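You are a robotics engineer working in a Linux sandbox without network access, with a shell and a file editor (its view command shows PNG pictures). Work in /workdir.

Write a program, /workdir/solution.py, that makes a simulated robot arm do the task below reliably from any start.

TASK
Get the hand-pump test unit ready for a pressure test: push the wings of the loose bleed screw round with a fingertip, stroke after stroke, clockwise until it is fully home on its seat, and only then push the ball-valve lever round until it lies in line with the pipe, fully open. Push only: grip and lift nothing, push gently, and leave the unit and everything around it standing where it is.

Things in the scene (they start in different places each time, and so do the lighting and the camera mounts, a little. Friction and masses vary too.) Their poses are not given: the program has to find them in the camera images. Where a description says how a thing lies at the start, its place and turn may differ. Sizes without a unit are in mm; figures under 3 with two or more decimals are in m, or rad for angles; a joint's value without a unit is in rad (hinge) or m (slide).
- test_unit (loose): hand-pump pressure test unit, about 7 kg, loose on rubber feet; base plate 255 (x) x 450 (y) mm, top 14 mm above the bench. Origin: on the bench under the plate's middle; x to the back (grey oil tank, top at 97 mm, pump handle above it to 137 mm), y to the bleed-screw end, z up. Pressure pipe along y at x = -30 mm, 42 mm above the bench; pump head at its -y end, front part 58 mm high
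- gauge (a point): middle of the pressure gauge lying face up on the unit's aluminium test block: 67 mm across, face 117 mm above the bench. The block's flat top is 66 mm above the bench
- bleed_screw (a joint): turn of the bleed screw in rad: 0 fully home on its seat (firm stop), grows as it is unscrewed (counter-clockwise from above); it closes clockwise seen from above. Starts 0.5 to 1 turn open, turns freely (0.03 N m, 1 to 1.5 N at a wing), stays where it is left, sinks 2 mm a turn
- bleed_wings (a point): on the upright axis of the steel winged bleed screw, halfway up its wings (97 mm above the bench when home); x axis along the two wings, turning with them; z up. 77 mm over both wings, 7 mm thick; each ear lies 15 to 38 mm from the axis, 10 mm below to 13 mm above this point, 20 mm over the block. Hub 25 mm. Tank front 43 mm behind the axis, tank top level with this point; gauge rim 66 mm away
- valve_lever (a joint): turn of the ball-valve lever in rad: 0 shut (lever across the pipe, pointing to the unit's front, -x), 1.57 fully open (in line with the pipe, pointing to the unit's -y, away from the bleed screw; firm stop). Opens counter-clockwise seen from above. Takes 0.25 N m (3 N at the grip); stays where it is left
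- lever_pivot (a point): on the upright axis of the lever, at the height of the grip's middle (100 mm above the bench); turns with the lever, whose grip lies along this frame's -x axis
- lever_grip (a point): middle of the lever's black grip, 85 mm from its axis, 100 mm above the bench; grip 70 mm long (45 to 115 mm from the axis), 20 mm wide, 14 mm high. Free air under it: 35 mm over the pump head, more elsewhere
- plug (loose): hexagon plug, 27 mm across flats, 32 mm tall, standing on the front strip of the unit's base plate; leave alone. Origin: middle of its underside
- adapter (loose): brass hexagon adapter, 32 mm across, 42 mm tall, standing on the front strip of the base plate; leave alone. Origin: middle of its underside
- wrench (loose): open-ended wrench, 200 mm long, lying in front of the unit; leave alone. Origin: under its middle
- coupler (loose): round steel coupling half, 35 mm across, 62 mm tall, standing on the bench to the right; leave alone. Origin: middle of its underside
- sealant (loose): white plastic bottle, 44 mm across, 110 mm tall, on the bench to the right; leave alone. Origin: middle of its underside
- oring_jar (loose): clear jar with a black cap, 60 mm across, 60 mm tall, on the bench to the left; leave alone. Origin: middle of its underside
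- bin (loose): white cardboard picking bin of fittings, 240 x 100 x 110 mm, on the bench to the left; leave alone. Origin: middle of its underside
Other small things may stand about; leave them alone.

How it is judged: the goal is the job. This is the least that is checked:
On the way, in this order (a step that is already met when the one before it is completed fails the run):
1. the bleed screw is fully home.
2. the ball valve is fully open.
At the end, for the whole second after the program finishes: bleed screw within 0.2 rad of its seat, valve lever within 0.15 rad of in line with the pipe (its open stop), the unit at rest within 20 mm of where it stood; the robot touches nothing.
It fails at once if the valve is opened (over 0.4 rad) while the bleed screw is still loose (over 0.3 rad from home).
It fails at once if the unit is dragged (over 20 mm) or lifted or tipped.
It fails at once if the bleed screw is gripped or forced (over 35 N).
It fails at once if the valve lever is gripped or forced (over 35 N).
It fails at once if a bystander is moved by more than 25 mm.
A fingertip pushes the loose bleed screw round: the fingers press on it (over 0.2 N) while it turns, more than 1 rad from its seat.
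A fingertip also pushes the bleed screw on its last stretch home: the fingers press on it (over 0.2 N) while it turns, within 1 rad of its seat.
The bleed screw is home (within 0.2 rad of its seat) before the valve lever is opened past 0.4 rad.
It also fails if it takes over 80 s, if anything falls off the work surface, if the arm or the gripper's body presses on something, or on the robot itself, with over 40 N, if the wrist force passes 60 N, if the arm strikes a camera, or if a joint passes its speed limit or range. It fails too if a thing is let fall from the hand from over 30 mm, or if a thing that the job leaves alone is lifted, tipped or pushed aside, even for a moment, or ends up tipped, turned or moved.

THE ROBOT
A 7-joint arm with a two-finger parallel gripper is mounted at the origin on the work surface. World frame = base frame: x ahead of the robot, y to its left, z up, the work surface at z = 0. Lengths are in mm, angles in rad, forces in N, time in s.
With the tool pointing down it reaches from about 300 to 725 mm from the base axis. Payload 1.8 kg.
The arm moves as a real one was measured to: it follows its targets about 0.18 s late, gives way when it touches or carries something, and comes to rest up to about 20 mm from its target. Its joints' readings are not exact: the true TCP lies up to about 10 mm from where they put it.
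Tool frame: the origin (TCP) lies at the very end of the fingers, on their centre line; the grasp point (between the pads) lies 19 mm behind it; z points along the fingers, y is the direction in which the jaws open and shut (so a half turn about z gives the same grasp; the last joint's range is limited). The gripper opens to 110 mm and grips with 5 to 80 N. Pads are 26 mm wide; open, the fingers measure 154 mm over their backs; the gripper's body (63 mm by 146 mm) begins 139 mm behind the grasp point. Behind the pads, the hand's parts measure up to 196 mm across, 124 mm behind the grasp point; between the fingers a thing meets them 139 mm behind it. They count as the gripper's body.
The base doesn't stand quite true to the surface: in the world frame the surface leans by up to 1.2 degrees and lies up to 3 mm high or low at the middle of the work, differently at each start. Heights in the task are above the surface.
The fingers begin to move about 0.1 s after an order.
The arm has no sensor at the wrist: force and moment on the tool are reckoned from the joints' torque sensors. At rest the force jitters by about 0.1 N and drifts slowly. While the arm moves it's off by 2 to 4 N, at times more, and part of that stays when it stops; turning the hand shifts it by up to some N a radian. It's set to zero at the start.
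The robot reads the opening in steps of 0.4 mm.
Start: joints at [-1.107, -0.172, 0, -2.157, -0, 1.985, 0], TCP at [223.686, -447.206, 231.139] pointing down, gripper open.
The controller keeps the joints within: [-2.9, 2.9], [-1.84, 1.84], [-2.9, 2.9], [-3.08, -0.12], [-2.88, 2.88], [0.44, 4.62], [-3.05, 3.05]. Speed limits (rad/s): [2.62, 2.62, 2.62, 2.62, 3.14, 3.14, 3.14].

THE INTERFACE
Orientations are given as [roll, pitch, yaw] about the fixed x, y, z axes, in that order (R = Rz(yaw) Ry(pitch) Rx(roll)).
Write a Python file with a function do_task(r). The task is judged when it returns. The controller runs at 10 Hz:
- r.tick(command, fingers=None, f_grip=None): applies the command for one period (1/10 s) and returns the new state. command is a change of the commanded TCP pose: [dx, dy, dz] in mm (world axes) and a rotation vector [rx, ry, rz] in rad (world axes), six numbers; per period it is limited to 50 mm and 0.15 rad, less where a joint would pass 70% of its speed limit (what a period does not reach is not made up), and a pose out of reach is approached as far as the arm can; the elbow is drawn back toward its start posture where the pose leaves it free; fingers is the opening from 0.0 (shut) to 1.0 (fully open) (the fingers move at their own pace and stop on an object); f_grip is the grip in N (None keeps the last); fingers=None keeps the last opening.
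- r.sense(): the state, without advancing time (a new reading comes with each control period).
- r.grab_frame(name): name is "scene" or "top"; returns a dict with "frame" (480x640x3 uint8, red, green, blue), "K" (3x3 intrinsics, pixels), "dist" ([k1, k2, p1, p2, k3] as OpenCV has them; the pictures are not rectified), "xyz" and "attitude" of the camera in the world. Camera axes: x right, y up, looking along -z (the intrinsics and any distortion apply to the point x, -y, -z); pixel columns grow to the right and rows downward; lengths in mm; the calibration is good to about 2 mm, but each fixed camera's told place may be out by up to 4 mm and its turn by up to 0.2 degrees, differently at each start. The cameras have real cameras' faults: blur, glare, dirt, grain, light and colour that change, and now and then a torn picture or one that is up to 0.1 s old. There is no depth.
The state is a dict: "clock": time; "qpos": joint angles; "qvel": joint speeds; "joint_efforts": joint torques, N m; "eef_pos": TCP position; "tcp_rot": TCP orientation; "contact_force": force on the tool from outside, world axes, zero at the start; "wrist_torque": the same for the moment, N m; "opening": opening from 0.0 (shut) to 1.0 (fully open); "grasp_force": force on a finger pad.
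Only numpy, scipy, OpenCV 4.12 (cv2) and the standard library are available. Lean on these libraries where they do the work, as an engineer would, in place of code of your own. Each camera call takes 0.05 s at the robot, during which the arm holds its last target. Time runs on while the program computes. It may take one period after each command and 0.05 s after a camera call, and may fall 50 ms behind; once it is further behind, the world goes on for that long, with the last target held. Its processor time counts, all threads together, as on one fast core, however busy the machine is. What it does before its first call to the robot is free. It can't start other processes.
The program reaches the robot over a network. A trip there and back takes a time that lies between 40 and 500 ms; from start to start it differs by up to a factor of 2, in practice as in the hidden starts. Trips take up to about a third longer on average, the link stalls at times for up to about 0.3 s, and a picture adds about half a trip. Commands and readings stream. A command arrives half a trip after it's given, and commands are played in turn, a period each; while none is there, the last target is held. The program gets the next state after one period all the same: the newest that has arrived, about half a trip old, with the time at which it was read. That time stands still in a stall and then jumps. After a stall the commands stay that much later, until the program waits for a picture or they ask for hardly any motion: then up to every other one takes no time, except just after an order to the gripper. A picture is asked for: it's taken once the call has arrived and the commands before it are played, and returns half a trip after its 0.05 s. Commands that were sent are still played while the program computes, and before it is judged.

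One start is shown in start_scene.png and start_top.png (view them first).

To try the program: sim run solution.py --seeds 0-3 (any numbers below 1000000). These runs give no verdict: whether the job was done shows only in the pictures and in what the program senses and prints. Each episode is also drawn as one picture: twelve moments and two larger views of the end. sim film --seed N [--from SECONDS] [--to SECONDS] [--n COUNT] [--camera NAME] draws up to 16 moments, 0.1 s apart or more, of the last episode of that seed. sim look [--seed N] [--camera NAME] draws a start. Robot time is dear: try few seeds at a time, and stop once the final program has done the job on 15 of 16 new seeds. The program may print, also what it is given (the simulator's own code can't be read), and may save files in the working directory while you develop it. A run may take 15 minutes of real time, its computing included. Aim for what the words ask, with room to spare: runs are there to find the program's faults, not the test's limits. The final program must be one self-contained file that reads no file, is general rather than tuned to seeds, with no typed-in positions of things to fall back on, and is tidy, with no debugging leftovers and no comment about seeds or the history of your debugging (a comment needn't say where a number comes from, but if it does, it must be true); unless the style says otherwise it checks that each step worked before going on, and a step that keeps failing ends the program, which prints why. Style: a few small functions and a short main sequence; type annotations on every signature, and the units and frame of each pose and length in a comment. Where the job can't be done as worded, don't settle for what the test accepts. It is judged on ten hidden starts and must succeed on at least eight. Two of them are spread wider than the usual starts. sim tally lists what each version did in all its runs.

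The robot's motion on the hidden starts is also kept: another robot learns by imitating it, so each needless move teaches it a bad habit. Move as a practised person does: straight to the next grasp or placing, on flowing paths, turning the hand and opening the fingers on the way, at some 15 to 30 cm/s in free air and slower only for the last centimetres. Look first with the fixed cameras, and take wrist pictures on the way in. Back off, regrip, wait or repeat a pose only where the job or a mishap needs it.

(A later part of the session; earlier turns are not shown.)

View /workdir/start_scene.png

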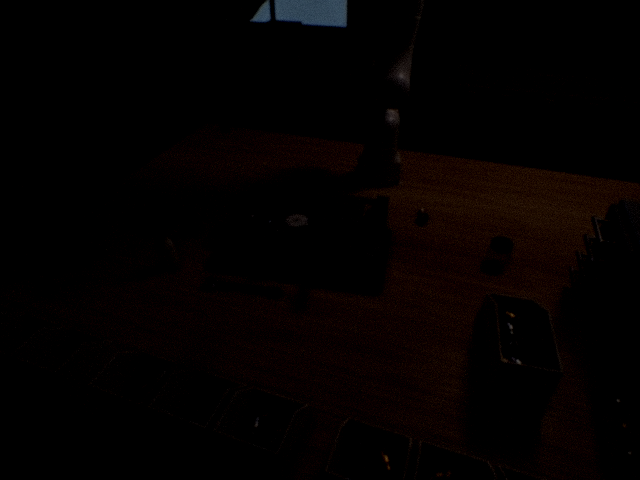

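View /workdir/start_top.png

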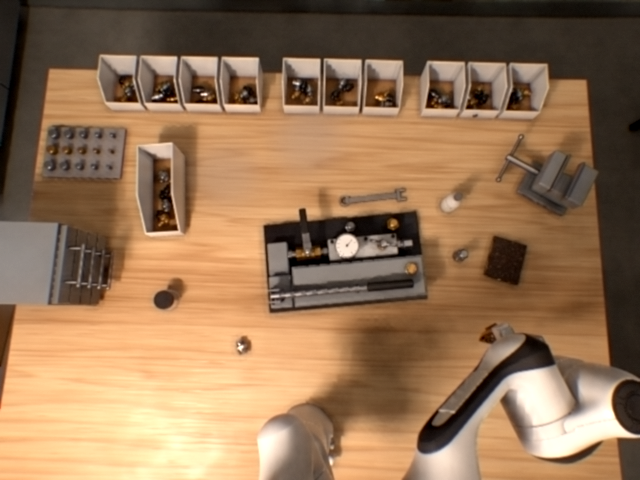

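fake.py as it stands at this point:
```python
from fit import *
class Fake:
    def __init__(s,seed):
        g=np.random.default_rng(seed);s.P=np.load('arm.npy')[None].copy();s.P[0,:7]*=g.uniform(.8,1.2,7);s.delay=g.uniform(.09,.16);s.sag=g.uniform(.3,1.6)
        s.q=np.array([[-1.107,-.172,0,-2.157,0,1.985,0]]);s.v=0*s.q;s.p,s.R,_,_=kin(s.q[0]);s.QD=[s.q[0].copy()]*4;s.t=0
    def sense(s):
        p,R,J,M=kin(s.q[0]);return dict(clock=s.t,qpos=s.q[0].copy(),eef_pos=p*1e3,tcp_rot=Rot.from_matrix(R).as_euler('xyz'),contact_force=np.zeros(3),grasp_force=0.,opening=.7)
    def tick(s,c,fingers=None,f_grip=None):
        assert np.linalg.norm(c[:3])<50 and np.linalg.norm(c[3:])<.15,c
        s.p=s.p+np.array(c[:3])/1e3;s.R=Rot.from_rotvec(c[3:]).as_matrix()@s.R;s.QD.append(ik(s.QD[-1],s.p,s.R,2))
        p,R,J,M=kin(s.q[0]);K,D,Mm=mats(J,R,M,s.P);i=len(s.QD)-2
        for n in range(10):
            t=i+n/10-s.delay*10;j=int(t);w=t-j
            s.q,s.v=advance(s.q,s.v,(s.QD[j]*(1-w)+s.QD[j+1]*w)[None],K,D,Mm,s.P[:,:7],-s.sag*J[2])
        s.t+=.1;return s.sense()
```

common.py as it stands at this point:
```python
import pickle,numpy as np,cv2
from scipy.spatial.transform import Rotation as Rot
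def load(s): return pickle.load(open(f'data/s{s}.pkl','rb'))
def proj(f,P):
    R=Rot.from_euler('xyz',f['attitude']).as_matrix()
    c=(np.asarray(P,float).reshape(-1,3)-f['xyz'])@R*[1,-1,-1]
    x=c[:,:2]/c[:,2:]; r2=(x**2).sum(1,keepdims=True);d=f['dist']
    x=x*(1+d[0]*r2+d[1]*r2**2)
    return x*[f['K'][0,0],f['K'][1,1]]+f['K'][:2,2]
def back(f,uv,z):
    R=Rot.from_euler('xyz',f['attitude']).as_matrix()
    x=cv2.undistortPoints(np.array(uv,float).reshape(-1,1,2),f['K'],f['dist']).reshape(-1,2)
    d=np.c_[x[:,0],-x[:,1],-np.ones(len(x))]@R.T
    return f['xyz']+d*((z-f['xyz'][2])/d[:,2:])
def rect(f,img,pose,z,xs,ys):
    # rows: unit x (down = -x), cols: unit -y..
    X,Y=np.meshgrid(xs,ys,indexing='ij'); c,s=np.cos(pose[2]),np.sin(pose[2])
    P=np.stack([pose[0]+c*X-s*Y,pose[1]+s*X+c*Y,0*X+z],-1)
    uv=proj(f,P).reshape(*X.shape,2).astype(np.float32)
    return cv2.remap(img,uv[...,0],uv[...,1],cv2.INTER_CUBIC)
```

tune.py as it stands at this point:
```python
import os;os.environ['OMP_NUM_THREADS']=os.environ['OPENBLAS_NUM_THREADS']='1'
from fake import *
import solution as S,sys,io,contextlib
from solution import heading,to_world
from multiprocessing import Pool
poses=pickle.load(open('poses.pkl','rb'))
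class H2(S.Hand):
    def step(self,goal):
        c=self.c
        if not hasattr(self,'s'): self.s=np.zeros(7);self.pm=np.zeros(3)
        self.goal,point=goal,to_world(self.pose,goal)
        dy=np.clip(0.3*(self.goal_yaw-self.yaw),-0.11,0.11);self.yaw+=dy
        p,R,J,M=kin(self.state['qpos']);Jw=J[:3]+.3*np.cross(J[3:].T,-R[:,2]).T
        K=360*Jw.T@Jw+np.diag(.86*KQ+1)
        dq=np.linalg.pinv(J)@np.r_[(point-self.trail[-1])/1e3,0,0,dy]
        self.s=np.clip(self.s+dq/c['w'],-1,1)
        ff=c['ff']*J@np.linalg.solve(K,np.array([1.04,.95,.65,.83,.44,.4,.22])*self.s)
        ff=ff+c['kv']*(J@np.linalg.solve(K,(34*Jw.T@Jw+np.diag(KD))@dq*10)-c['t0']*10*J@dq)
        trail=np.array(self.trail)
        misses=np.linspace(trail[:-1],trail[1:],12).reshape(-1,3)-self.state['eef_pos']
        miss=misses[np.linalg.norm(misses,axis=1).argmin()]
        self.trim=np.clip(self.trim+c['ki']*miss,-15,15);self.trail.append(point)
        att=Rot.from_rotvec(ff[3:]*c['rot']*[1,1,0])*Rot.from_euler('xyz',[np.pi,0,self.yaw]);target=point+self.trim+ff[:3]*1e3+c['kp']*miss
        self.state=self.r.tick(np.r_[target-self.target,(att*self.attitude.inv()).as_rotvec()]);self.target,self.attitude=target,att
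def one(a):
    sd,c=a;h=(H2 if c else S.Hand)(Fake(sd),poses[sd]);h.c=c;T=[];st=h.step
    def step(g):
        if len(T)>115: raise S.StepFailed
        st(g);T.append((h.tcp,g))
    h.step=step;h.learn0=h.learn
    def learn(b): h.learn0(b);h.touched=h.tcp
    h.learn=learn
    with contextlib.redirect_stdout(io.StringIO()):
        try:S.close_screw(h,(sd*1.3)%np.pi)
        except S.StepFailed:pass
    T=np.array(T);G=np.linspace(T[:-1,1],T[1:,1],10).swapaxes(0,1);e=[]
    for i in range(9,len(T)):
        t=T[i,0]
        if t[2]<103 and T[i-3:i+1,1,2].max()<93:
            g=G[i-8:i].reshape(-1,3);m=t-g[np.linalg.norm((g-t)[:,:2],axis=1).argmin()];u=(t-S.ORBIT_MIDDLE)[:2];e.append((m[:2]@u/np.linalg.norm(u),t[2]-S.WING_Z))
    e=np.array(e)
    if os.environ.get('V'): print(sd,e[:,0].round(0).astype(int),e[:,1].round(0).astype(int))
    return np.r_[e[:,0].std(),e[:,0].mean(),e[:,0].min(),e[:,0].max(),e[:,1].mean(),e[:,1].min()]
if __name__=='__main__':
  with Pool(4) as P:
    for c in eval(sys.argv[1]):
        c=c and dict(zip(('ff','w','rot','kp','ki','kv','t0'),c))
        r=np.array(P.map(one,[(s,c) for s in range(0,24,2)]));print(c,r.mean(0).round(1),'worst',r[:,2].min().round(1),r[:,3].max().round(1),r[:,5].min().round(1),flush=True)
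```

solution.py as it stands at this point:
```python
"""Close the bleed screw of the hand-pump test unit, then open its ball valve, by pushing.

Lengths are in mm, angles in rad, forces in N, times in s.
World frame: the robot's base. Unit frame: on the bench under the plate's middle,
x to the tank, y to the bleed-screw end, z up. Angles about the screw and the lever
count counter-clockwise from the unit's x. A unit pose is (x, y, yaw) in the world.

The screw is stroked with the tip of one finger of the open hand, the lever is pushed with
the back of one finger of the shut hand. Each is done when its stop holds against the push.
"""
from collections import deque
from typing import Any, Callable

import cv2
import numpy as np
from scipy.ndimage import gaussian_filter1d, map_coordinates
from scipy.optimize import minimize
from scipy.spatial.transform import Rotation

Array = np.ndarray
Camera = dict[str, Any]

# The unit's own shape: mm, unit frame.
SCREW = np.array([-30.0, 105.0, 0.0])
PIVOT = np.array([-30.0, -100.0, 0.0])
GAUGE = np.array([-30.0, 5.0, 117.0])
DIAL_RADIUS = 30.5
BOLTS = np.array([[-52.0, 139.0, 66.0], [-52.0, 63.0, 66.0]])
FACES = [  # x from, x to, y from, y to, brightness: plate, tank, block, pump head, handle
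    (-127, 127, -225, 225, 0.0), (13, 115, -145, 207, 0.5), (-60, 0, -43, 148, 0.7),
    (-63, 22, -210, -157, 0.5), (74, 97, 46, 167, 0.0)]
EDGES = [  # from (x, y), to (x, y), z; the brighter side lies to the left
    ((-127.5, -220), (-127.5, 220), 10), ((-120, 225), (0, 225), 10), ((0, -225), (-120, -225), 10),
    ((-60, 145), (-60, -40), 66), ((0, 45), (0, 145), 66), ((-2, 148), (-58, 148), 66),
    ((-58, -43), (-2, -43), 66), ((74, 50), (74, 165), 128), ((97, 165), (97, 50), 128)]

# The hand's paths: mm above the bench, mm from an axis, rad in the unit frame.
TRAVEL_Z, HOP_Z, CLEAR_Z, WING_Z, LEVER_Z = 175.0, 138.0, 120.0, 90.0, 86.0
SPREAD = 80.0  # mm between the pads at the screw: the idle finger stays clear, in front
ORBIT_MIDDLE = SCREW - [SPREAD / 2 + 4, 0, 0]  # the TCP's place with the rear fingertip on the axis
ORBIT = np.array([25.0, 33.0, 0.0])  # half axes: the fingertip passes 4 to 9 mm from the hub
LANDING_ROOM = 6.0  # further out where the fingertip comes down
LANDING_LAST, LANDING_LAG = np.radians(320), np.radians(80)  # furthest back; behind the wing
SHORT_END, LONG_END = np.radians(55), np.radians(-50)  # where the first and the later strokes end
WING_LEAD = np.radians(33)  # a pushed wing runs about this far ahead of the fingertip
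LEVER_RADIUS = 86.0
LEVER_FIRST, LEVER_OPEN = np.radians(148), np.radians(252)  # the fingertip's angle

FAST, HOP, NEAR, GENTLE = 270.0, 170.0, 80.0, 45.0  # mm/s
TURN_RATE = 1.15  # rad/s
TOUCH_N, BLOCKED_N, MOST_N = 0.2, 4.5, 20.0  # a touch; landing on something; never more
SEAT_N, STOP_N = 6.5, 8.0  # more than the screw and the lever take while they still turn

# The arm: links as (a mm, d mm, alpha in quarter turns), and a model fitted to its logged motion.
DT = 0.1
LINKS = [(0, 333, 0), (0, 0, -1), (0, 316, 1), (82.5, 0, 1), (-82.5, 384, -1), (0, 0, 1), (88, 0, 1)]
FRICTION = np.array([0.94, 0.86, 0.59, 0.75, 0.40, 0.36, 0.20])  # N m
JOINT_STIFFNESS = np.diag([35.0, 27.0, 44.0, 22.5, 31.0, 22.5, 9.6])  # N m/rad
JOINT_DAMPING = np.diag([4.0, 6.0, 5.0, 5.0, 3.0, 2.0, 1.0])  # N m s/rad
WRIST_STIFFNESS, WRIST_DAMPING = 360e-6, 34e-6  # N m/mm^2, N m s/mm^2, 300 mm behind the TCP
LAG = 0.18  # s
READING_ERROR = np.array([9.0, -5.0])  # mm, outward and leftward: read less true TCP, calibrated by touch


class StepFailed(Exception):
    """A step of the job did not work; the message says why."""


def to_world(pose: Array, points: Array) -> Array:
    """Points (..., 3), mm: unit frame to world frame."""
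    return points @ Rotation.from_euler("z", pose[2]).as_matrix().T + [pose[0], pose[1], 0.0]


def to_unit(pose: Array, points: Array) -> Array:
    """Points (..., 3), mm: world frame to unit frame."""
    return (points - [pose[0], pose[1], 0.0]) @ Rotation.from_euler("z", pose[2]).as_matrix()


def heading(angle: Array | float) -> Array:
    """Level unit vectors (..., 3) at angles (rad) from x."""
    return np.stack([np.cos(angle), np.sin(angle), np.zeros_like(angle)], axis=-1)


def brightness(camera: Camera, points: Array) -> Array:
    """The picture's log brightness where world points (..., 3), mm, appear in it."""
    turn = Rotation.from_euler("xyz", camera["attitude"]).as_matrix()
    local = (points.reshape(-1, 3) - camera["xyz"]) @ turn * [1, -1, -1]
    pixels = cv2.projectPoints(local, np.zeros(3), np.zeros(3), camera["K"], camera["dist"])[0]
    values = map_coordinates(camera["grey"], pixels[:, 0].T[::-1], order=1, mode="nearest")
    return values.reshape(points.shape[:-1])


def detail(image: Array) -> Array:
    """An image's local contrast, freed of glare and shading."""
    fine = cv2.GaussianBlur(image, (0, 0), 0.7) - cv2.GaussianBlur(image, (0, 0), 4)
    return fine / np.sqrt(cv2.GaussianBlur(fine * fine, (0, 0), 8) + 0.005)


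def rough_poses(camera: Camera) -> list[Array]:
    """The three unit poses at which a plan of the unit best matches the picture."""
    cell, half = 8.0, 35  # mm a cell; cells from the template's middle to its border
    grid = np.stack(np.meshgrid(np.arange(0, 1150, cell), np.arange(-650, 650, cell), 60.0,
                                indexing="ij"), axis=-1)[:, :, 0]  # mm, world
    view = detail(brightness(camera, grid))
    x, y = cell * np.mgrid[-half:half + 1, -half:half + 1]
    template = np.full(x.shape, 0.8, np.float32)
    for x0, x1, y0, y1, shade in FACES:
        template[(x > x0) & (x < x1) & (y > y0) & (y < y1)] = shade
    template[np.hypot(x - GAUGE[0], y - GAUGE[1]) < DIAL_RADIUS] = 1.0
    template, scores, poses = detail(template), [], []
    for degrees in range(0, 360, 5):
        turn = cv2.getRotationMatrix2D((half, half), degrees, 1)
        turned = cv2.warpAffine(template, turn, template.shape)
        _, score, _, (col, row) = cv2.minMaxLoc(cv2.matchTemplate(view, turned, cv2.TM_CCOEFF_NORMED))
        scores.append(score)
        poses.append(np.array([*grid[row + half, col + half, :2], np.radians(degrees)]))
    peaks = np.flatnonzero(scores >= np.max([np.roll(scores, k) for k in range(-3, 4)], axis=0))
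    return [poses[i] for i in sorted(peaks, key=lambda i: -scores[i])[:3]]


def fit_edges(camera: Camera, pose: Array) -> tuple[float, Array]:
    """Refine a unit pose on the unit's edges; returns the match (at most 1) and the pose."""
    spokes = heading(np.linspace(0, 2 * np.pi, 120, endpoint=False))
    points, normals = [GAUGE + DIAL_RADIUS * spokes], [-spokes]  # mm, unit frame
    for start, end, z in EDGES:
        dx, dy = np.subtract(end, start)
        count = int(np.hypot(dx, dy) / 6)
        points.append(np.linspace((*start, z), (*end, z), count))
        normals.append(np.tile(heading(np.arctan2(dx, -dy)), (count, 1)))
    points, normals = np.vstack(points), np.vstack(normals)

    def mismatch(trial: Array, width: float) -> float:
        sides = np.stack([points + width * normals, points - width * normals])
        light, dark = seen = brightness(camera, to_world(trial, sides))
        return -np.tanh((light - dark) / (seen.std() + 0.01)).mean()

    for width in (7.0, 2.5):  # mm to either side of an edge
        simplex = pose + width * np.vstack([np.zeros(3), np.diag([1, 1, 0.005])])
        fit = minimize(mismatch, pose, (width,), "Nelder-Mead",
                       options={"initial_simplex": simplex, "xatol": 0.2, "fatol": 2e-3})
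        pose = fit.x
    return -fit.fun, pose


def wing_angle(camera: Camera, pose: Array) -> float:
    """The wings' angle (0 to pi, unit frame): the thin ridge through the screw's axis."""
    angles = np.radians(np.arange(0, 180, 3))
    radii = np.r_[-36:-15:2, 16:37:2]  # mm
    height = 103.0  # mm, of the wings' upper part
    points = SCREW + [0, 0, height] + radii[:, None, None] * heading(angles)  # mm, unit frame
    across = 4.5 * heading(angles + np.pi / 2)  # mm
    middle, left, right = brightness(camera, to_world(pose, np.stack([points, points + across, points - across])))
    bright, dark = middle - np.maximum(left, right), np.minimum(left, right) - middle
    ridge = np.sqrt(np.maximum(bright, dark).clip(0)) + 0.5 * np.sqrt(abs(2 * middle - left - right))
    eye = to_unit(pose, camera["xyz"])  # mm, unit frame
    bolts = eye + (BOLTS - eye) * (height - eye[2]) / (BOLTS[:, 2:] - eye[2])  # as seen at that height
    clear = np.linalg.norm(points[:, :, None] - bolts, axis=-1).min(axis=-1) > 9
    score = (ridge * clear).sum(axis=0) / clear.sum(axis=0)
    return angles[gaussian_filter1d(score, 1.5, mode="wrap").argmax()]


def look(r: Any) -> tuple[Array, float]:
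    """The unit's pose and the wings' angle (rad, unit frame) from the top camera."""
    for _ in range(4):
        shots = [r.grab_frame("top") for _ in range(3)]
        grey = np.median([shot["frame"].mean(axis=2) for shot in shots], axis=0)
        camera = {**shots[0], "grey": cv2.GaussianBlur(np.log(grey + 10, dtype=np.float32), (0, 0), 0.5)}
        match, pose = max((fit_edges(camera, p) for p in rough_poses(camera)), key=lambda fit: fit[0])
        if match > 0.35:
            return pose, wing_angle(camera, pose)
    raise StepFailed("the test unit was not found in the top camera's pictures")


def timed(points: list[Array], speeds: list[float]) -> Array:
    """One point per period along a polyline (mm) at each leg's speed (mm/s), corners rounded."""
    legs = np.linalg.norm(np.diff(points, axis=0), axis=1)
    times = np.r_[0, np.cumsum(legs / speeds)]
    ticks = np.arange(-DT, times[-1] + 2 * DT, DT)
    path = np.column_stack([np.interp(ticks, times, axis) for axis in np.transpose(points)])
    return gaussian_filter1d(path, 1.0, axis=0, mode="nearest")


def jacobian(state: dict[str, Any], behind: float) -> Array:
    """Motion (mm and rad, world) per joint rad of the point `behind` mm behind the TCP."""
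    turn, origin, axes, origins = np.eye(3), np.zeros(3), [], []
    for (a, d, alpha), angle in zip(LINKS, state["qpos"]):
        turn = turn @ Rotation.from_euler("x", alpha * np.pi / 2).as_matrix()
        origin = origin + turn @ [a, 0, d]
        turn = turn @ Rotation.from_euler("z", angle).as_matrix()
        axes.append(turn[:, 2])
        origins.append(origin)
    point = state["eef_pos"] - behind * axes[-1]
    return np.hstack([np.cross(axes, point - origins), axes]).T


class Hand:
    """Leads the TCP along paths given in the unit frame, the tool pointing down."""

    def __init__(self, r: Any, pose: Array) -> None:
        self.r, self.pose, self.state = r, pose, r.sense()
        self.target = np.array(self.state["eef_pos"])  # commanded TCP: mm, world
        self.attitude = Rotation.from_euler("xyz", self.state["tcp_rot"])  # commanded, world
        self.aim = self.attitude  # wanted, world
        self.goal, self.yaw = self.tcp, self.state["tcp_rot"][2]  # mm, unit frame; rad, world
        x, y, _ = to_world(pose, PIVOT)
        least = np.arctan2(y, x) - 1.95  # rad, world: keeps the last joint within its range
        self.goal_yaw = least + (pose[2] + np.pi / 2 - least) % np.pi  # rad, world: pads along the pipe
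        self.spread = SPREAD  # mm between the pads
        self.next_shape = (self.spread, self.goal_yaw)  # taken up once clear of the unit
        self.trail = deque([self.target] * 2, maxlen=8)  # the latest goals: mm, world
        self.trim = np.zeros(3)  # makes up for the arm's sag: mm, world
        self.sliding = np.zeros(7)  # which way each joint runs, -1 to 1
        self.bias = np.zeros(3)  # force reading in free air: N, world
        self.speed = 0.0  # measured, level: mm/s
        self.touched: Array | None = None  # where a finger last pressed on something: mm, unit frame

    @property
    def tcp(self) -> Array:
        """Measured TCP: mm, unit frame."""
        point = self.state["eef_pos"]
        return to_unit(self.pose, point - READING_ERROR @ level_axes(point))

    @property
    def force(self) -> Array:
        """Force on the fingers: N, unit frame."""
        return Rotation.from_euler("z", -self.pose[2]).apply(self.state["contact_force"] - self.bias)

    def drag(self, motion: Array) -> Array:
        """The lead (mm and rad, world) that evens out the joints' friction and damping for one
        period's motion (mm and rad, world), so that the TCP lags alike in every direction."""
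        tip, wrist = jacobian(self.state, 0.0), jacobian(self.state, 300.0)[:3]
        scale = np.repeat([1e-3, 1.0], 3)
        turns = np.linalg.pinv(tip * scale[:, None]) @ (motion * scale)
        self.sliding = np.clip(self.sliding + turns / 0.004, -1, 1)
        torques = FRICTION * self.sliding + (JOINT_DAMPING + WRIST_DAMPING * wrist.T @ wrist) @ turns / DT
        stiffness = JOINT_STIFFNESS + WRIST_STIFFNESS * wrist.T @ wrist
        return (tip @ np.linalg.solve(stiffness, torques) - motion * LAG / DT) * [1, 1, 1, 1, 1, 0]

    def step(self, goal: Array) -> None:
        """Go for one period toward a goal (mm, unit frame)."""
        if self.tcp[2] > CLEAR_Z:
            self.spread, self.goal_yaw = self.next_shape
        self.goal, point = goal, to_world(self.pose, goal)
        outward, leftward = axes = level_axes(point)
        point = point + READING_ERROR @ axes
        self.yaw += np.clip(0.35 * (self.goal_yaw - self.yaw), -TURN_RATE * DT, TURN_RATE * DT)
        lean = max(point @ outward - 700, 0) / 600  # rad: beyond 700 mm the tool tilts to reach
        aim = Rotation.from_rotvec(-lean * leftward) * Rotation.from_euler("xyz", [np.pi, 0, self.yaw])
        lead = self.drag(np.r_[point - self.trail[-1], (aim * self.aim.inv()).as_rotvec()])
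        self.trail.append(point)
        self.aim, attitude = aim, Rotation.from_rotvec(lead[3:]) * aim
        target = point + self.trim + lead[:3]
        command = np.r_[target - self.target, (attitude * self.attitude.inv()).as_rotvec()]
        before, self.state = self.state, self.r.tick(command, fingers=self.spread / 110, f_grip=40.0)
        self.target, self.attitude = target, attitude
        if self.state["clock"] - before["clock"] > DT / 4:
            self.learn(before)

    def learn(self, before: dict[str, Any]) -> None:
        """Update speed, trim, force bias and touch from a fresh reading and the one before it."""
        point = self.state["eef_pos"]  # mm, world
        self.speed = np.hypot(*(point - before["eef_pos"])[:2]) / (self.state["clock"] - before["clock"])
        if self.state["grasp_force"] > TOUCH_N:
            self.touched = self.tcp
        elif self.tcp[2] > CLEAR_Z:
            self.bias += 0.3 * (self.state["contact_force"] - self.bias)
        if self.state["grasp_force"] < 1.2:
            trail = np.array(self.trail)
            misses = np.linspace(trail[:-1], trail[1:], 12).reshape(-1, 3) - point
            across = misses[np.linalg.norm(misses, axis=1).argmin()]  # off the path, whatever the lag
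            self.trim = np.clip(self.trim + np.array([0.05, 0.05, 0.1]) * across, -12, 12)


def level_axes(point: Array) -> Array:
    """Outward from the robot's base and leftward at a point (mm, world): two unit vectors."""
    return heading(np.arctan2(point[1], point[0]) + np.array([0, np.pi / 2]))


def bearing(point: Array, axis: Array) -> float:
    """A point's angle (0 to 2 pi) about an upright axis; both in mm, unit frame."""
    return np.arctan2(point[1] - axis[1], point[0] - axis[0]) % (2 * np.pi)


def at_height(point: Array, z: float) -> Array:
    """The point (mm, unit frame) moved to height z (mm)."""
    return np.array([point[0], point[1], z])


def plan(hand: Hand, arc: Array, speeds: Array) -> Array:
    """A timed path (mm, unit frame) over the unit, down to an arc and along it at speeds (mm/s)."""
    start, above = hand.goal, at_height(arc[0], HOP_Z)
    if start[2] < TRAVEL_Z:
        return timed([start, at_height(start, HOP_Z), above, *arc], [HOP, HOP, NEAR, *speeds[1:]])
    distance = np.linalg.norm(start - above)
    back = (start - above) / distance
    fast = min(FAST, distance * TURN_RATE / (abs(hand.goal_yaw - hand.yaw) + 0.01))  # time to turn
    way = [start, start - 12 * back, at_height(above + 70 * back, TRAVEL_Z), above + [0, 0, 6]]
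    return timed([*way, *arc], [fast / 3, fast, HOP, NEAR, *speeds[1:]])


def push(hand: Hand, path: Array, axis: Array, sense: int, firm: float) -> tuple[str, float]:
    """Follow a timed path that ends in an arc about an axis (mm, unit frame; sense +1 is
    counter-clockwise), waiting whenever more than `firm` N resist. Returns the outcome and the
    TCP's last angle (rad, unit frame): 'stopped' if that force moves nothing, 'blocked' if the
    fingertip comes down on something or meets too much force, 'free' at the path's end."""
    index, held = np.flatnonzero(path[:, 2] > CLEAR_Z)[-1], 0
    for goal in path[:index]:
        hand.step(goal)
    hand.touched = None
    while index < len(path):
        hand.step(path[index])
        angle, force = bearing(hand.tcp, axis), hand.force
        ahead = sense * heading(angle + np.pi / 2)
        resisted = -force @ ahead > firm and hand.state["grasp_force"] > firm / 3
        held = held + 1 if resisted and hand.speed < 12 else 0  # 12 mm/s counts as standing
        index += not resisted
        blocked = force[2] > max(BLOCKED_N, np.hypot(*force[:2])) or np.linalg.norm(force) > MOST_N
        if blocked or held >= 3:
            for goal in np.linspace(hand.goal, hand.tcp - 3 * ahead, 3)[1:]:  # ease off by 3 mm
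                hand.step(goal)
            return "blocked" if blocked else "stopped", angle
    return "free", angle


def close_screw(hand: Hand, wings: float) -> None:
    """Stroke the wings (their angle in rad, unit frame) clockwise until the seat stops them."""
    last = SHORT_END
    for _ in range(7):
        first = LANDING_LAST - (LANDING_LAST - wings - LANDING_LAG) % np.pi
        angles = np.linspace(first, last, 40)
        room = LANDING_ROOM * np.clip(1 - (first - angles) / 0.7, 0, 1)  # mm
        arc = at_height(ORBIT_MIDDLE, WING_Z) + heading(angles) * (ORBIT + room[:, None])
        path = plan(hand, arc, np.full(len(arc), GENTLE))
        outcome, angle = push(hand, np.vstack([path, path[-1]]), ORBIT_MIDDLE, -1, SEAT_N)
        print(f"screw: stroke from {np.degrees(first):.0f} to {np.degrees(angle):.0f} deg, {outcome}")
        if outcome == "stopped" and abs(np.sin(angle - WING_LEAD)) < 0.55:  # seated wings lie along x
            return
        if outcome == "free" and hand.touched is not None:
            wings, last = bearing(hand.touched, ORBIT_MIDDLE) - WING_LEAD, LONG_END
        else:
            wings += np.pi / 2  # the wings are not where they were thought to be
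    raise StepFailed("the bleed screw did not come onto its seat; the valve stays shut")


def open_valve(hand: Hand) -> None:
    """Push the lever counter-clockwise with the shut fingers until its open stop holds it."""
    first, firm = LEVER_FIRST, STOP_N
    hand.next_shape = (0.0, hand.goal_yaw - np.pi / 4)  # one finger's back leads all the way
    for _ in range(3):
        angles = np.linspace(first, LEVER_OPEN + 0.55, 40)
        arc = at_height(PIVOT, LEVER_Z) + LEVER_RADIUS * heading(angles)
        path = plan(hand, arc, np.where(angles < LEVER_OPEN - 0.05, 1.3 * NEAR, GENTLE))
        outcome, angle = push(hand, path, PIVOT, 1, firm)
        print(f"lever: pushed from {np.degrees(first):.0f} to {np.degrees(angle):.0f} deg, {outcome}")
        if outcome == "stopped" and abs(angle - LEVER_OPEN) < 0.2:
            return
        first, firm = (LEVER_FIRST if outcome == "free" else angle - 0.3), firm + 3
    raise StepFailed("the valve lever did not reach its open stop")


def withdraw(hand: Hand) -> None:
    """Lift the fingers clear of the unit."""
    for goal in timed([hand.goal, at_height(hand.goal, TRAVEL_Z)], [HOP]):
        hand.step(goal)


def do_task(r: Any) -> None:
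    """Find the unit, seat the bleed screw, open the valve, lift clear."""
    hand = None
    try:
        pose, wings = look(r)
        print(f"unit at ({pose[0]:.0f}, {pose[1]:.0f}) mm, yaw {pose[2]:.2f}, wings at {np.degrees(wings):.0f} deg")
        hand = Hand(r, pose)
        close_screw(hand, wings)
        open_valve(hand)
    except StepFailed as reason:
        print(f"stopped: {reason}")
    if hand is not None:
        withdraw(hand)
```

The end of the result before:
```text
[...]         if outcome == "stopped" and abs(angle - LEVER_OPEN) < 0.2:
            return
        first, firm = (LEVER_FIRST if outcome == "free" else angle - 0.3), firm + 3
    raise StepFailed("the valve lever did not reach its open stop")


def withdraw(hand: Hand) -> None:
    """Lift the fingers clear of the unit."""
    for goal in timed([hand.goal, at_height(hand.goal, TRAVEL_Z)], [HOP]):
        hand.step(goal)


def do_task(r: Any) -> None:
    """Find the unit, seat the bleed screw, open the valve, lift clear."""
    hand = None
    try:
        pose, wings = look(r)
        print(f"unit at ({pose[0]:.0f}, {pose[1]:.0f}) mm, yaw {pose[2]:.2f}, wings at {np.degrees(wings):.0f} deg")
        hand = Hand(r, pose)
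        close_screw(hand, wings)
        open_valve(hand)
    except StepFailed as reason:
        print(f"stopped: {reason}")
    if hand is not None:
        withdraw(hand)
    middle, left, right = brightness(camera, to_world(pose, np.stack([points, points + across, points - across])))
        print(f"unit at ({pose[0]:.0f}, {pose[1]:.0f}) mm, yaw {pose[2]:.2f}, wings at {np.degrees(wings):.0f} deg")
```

```bash
cd /workdir; python3 - <<'E'
s=open('solution.py').read()
def rep(a,b):
    global s
    assert s.count(a)==1,a
    s=s.replace(a,b)
rep("Any, Callable","Any")
rep("a touch; landing on something; never more","a touch; landing on something; backing off")
rep("    middle, left, right = brightness(camera, to_world(pose, np.stack([points, points + across, points - across])))","    lines = np.stack([points, points + across, points - across])\n    middle, left, right = brightness(camera, to_world(pose, lines))")
rep('''f"unit at ({pose[0]:.0f}, {pose[1]:.0f}) mm, yaw {pose[2]:.2f}, wings at {np.degrees(wings):.0f} deg"''','''f"unit at {pose[:2].round()} mm, yaw {pose[2]:.2f} rad, wings at {np.degrees(wings):.0f} deg"''')
a=s.index("def level_axes");b=s.index("def plan(");h=s[a:b];s=s[:a]+s[b:]
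rep("def brightness(",h+"def brightness(")
rep("        scale = np.repeat([1e-3, 1.0], 3)\n","        scale = np.repeat([1e-3, 1.0], 3)  # to m and rad\n")
rep("turns / 0.004, -1, 1)","turns / 0.004, -1, 1)  # reverses within 8 mrad")
rep('''        if self.state["grasp_force"] < 1.2:''','''        if self.state["grasp_force"] < 1.2:  # N: nothing is holding the finger off its path''')
rep("    start, above = hand.goal, at_height(arc[0], HOP_Z)\n","    start, above = hand.goal, at_height(arc[0], HOP_Z)  # mm, unit frame\n")
rep("        target = point + self.trim + lead[:3]\n","        target = point + self.trim + lead[:3]  # mm, world\n")
rep("        point = point + READING_ERROR @ axes\n","        point = point + READING_ERROR @ axes  # mm, world, as the joints will read it\n")
open('solution.py','w').write(s)
E
cat > lim.py <<'E'
import os;os.environ['OMP_NUM_THREADS']=os.environ['OPENBLAS_NUM_THREADS']='1'
from fake import *
import solution as S,io,contextlib
from multiprocessing import Pool
def one(sd):
    g=np.random.default_rng(sd)
    while 1:
        p=np.array([g.uniform(420,740),g.uniform(-230,230),g.uniform(0,6.283)])
        rr=np.hypot(*S.to_world(p,np.array([[-30,105,0],[-30,-185,0],[-115,-100,0.]]))[:,:2].T)
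        if rr.min()>320 and rr.max()<810:break
    f=Fake(sd);h=S.Hand(f,p);C=[];t=f.tick
    def tick(c,**k): C.append((np.linalg.norm(c[:3]),np.linalg.norm(c[3:])));return t(np.array(c),**k)
    f.tick=tick;P=S.push;n=[0]
    def push(hand,path,axis,sense,firm):
        P(hand,path if sense<0 else path[:-7],axis,sense,firm);n[0]+=1;hand.touched=hand.tcp
        return [('free',1),('stopped',.6),('stopped',4.4)][n[0]-1]
    S.push=push
    try:
        with contextlib.redirect_stdout(io.StringIO()): S.close_screw(h,g.uniform(0,3.14));S.open_valve(h);S.withdraw(h)
    except AssertionError as e: print('limit',p,e)
    S.push=P
    Q=np.array(f.QD);return np.r_[np.max(C,0),(abs(np.diff(Q,axis=0))*10/[2.62,2.62,2.62,2.62,3.14,3.14,3.14]).max(),abs(Q[:,6]).max(),Q[:,3].max(),Q[:,3].min()]
with Pool(4) as P: r=np.array(P.map(one,range(80)));print(r.max(0),r.min(0))
E
python3 lim.py
```

```text
[30.204  0.118  0.532  2.831 -0.877 -2.157] [18.422  0.115  0.271  0.623 -2.157 -3.001]
```

```bash
cd /workdir; sim run solution.py --seeds 100-107 | tee f1.txt
```

```text
seed 100: ran (17.52 s, 0.09 s of it while the program computed)
  peaks (forces smoothed over 0.04 s; joint_speed as a share of its limit): {'wrist_N': 11.96, 'joint_speed': 0.41}
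  printed:
    unit at [714. -68.] mm, yaw 6.02 rad, wings at 36 deg
    screw: stroke from 296 to 76 deg, free
    screw: stroke from 303 to 202 deg, stopped
    lever: pushed from 148 to 250 deg, stopped
seed 101: ran (19.44 s, 0.08 s of it while the program computed)
  peaks (forces smoothed over 0.04 s; joint_speed as a share of its limit): {'wrist_N': 14.57, 'joint_speed': 0.4}
  printed:
    unit at [694. -28.] mm, yaw 6.07 rad, wings at 147 deg
    screw: stroke from 227 to 75 deg, free
    screw: stroke from 302 to 30 deg, stopped
    lever: pushed from 148 to 248 deg, stopped
seed 102: ran (18.97 s, 0.11 s of it while the program computed)
  peaks (forces smoothed over 0.04 s; joint_speed as a share of its limit): {'wrist_N': 15.19, 'joint_speed': 0.41}
  printed:
    unit at [524. 103.] mm, yaw 4.82 rad, wings at 93 deg
    screw: stroke from 173 to 78 deg, free
    screw: stroke from 305 to 26 deg, stopped
    lever: pushed from 148 to 256 deg, stopped
seed 103: ran (16.73 s, 0.11 s of it while the program computed)
  peaks (forces smoothed over 0.04 s; joint_speed as a share of its limit): {'wrist_N': 13.53, 'joint_speed': 0.26}
  printed:
    unit at [540.  80.] mm, yaw 0.44 rad, wings at 15 deg
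    screw: stroke from 275 to 72 deg, free
    screw: stroke from 299 to 227 deg, stopped
    lever: pushed from 148 to 248 deg, stopped
seed 104: ran (19.22 s, 0.1 s of it while the program computed)
  peaks (forces smoothed over 0.04 s; joint_speed as a share of its limit): {'wrist_N': 12.3, 'joint_speed': 0.32}
  printed:
    unit at [584. 148.] mm, yaw 5.94 rad, wings at 153 deg
    screw: stroke from 233 to 59 deg, free
    screw: stroke from 286 to 34 deg, stopped
    lever: pushed from 148 to 254 deg, stopped
seed 105: ran (18.62 s, 0.12 s of it while the program computed)
  peaks (forces smoothed over 0.04 s; joint_speed as a share of its limit): {'wrist_N': 16.21, 'joint_speed': 0.29}
  printed:
    unit at [643.  94.] mm, yaw 0.92 rad, wings at 120 deg
    screw: stroke from 200 to 74 deg, free
    screw: stroke from 301 to 38 deg, stopped
    lever: pushed from 148 to 248 deg, stopped
seed 106: ran (17.64 s, 0.09 s of it while the program computed)
  peaks (forces smoothed over 0.04 s; joint_speed as a share of its limit): {'wrist_N': 16.36, 'joint_speed': 0.34}
  printed:
    unit at [574. -12.] mm, yaw 1.14 rad, wings at 39 deg
    screw: stroke from 299 to 88 deg, free
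    screw: stroke from 315 to 210 deg, stopped
    lever: pushed from 148 to 253 deg, stopped
seed 107: ran (18.72 s, 0.08 s of it while the program computed)
  peaks (forces smoothed over 0.04 s; joint_speed as a share of its limit): {'wrist_N': 10.45, 'joint_speed': 0.34}
  printed:
    unit at [643. 127.] mm, yaw 6.20 rad, wings at 114 deg
    screw: stroke from 194 to 68 deg, free
    screw: stroke from 295 to 56 deg, stopped
    lever: pushed from 148 to 250 deg, stopped
seed 100 drawn, picture: /workdir/pics/film_45_100.png
seed 101 drawn, picture: /workdir/pics/film_45_101.png
seed 102 drawn, picture: /workdir/pics/film_45_102.png
seed 103 drawn, picture: /workdir/pics/film_45_103.png
seed 104 drawn, picture: /workdir/pics/film_45_104.png
seed 105 drawn, picture: /workdir/pics/film_45_105.png
seed 106 drawn, picture: /workdir/pics/film_45_106.png
seed 107 drawn, picture: /workdir/pics/film_45_107.png
8 run
```

```bash
cd /workdir; cat > crop.py <<'E'
import sys,re,glob,cv2,numpy as np,solution as S
from common import load,proj
top,sc=load(0)['top'][0],load(0)['scene'][0]
txt=open(sys.argv[1]).read();o=[]
for sd,x,y,a in re.findall(r'seed (\d+): ran.*?unit at \[ *(\S+) +(\S+)\] mm, yaw (\S+)',txt,re.S):
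    im=cv2.imread(sorted(glob.glob(f'pics/film_*_{sd}.png'))[-1]);P=S.to_world(np.array([x,y,a],float),np.array([-30,-20,100.]))
    u=proj(sc,P)[0]*600/640+[600,675]
    c=cv2.resize(cv2.getRectSubPix(im,(210,120),(u[0],u[1])),None,fx=3,fy=3,interpolation=cv2.INTER_CUBIC);cv2.putText(c,sd,(5,25),0,.9,(0,0,255),2);o.append(c)
while len(o)%3:o.append(0*o[0])
cv2.imwrite('m.png',np.vstack([np.hstack(o[i:i+3]) for i in range(0,len(o),3)]))
E
python3 crop.py f1.txt
```

View /workdir/m.png

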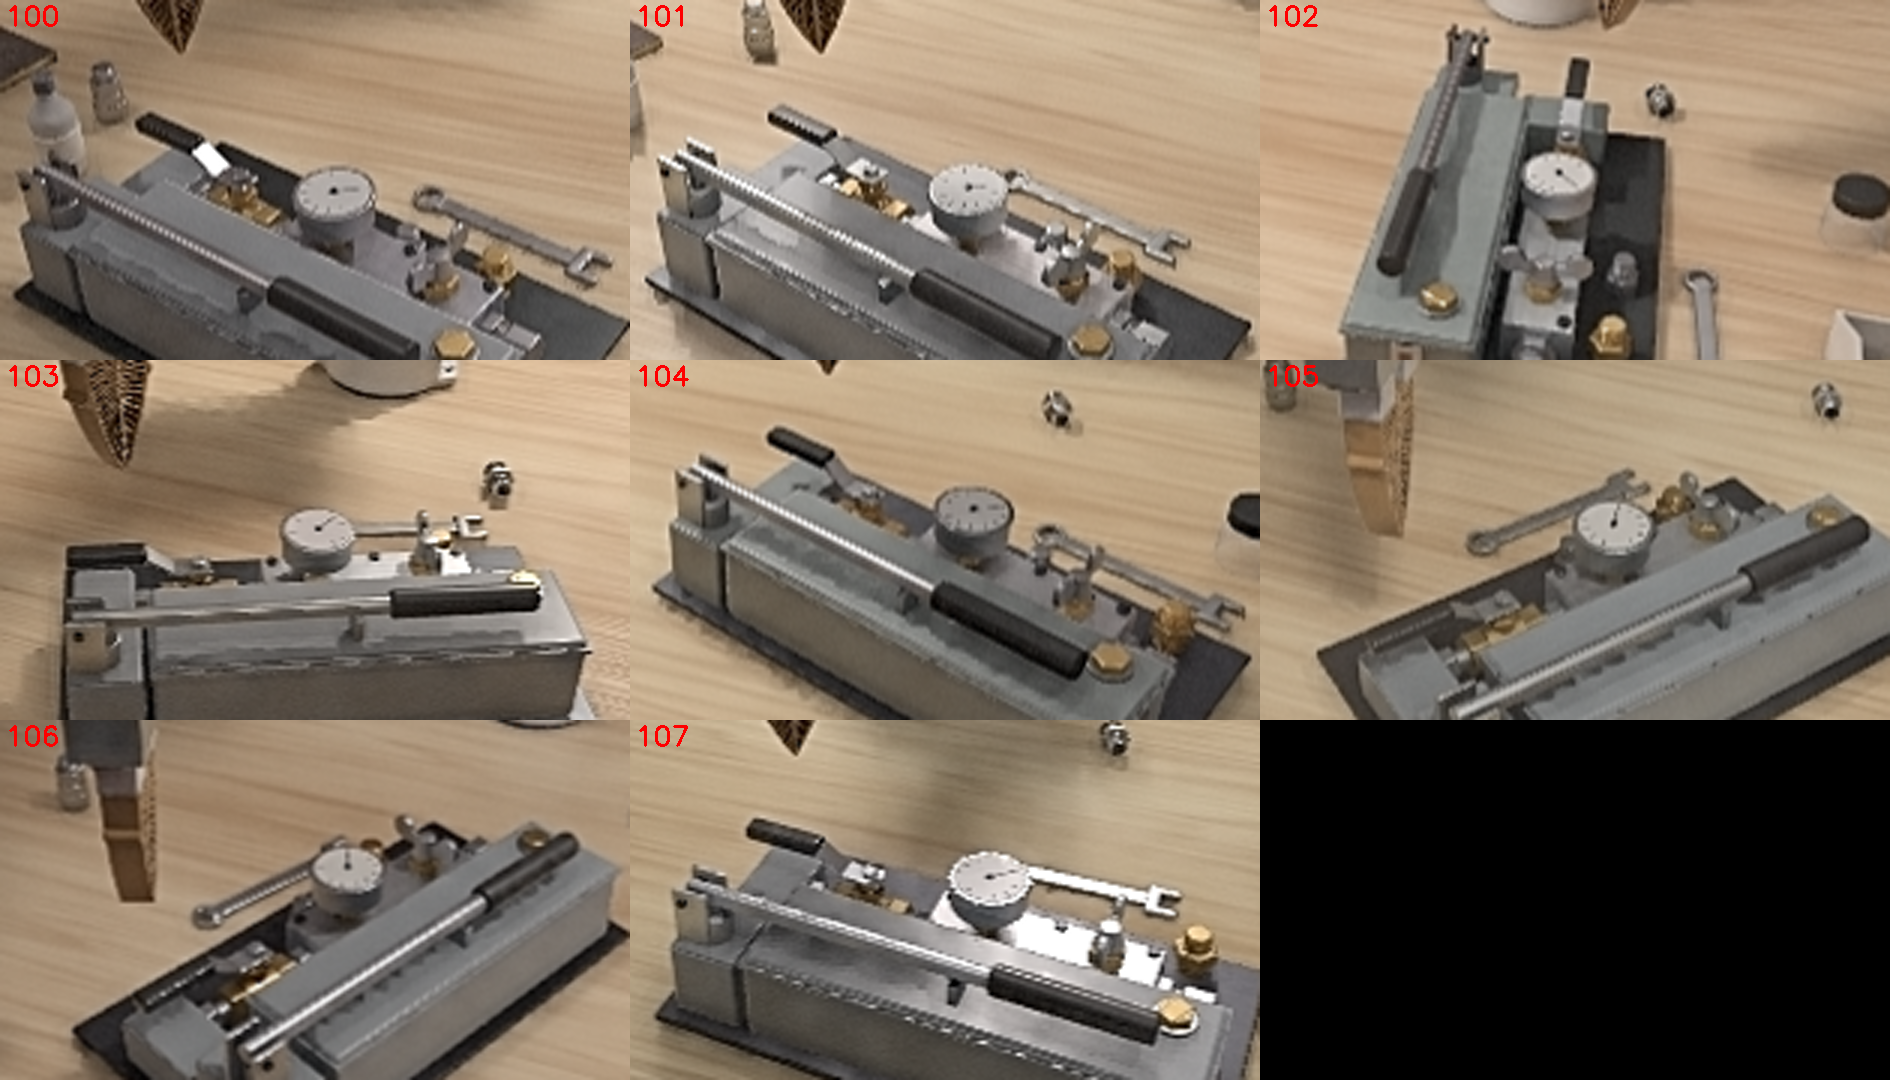

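```bash
cd /workdir; sim run solution.py --seeds 108-115 | tee f2.txt | grep -v drawn; python3 crop.py f2.txt; sim tally
```

View /workdir/m.png

```text
seed 108: ran (17.44 s, 0.13 s of it while the program computed)
  peaks (forces smoothed over 0.04 s; joint_speed as a share of its limit): {'wrist_N': 13.09, 'joint_speed': 0.25}
  printed:
    unit at [537.   0.] mm, yaw 0.58 rad, wings at 63 deg
    screw: stroke from 143 to 78 deg, free
    screw: stroke from 305 to 40 deg, stopped
    lever: pushed from 148 to 251 deg, stopped
seed 109: ran (19.27 s, 0.12 s of it while the program computed)
  peaks (forces smoothed over 0.04 s; joint_speed as a share of its limit): {'wrist_N': 17.18, 'joint_speed': 0.39}
  printed:
    unit at [499. 166.] mm, yaw 5.18 rad, wings at 159 deg
    screw: stroke from 239 to 68 deg, free
    screw: stroke from 295 to 40 deg, stopped
    lever: pushed from 148 to 246 deg, stopped
seed 110: ran (18.8 s, 0.12 s of it while the program computed)
  peaks (forces smoothed over 0.04 s; joint_speed as a share of its limit): {'wrist_N': 11.96, 'joint_speed': 0.41}
  printed:
    unit at [531.  66.] mm, yaw 2.37 rad, wings at 168 deg
    screw: stroke from 248 to 72 deg, free
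    screw: stroke from 299 to 15 deg, stopped
    lever: pushed from 148 to 247 deg, stopped
seed 111: ran (18.4 s, 0.11 s of it while the program computed)
  peaks (forces smoothed over 0.04 s; joint_speed as a share of its limit): {'wrist_N': 11.96, 'joint_speed': 0.45}
  printed:
    unit at [486.  29.] mm, yaw 3.97 rad, wings at 87 deg
    screw: stroke from 167 to 72 deg, free
    screw: stroke from 299 to 20 deg, stopped
    lever: pushed from 148 to 251 deg, stopped
seed 112: ran (18.97 s, 0.11 s of it while the program computed)
  peaks (forces smoothed over 0.04 s; joint_speed as a share of its limit): {'wrist_N': 12.92, 'joint_speed': 0.37}
  printed:
    unit at [586. 131.] mm, yaw 5.29 rad, wings at 105 deg
    screw: stroke from 185 to 71 deg, free
    screw: stroke from 298 to 28 deg, stopped
    lever: pushed from 148 to 254 deg, stopped
seed 113: ran (18.94 s, 0.12 s of it while the program computed)
  peaks (forces smoothed over 0.04 s; joint_speed as a share of its limit): {'wrist_N': 12.21, 'joint_speed': 0.25}
  printed:
    unit at [553.  60.] mm, yaw 0.56 rad, wings at 171 deg
    screw: stroke from 251 to 71 deg, free
    screw: stroke from 298 to 41 deg, stopped
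    lever: pushed from 148 to 245 deg, stopped
seed 114: ran (18.6 s, 0.1 s of it while the program computed)
  peaks (forces smoothed over 0.04 s; joint_speed as a share of its limit): {'wrist_N': 10.47, 'joint_speed': 0.46}
  printed:
    unit at [448.  34.] mm, yaw 3.25 rad, wings at 144 deg
    screw: stroke from 224 to 76 deg, free
    screw: stroke from 303 to 13 deg, stopped
    lever: pushed from 148 to 255 deg, stopped
seed 115: ran (18.87 s, 0.1 s of it while the program computed)
  peaks (forces smoothed over 0.04 s; joint_speed as a share of its limit): {'wrist_N': 13.52, 'joint_speed': 0.26}
  printed:
    unit at [670. -29.] mm, yaw 0.39 rad, wings at 159 deg
    screw: stroke from 239 to 79 deg, free
    screw: stroke from 306 to 35 deg, stopped
    lever: pushed from 148 to 251 deg, stopped
8 run
version 1, grab.py: 2 runs, on seeds 0-1; peak wrist force 0 N, highest fall 0 mm, largest shift of a thing to be left alone 0 mm
version 2, grab.py: 22 runs, on seeds 2-23; peak wrist force 0 N, highest fall 0 mm, largest shift of a thing to be left alone 0 mm
version 3, ex1.py: 1 runs, on seeds 3; peak wrist force 14 N, highest fall 0 mm, largest shift of a thing to be left alone 0 mm
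version 4, dev.py: 1 runs, on seeds 3; peak wrist force 14 N, highest fall 0 mm, largest shift of a thing to be left alone 0 mm
version 5, dev.py: 4 runs, on seeds 4-7; peak wrist force 18 N, highest fall 0 mm, largest shift of a thing to be left alone 0 mm
version 6, dev.py: 4 runs, on seeds 1,9-10,18; peak wrist force 15 N, highest fall 0 mm, largest shift of a thing to be left alone 0 mm
version 7, dev.py: 3 runs, on seeds 0,8,22; peak wrist force 15 N, highest fall 0 mm, largest shift of a thing to be left alone 0 mm
version 8, solution.py as it stands: 16 runs, on seeds 100-115; peak wrist force 17 N, highest fall 0 mm, largest shift of a thing to be left alone 0 mm
```

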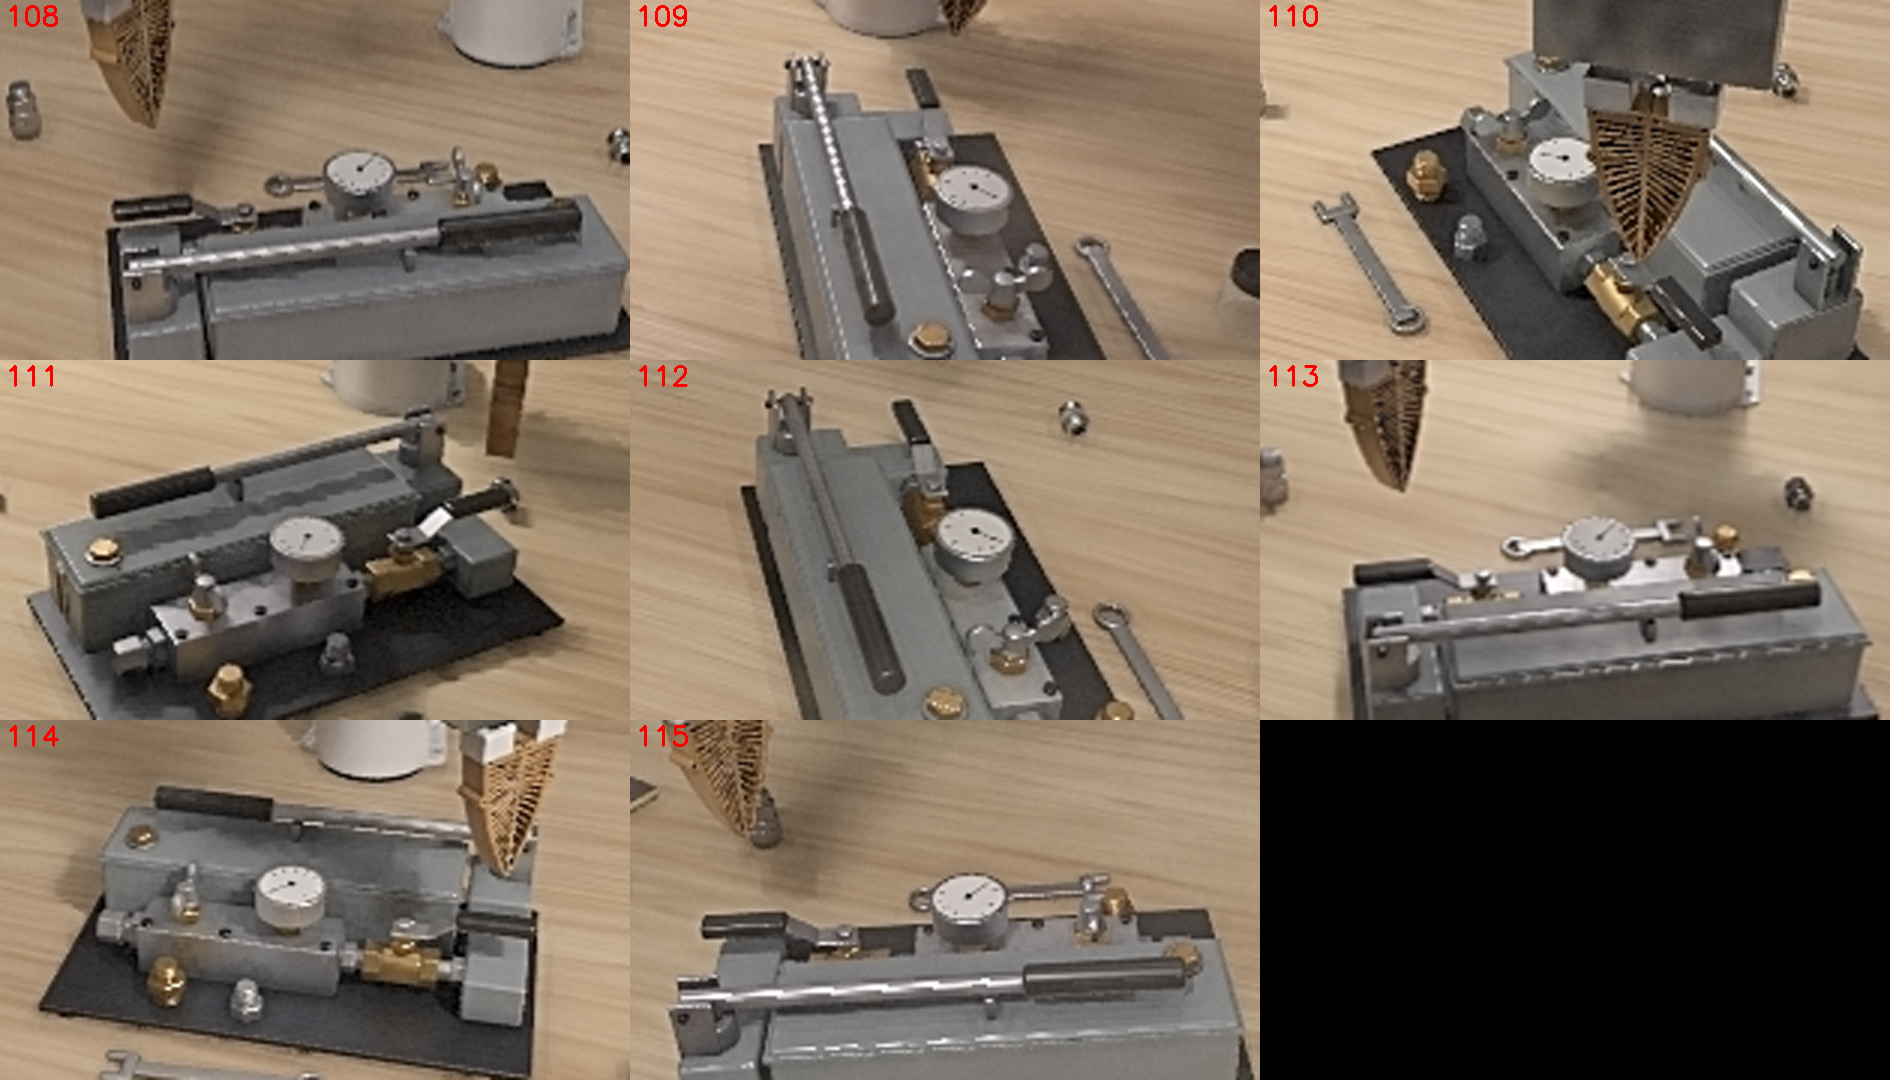

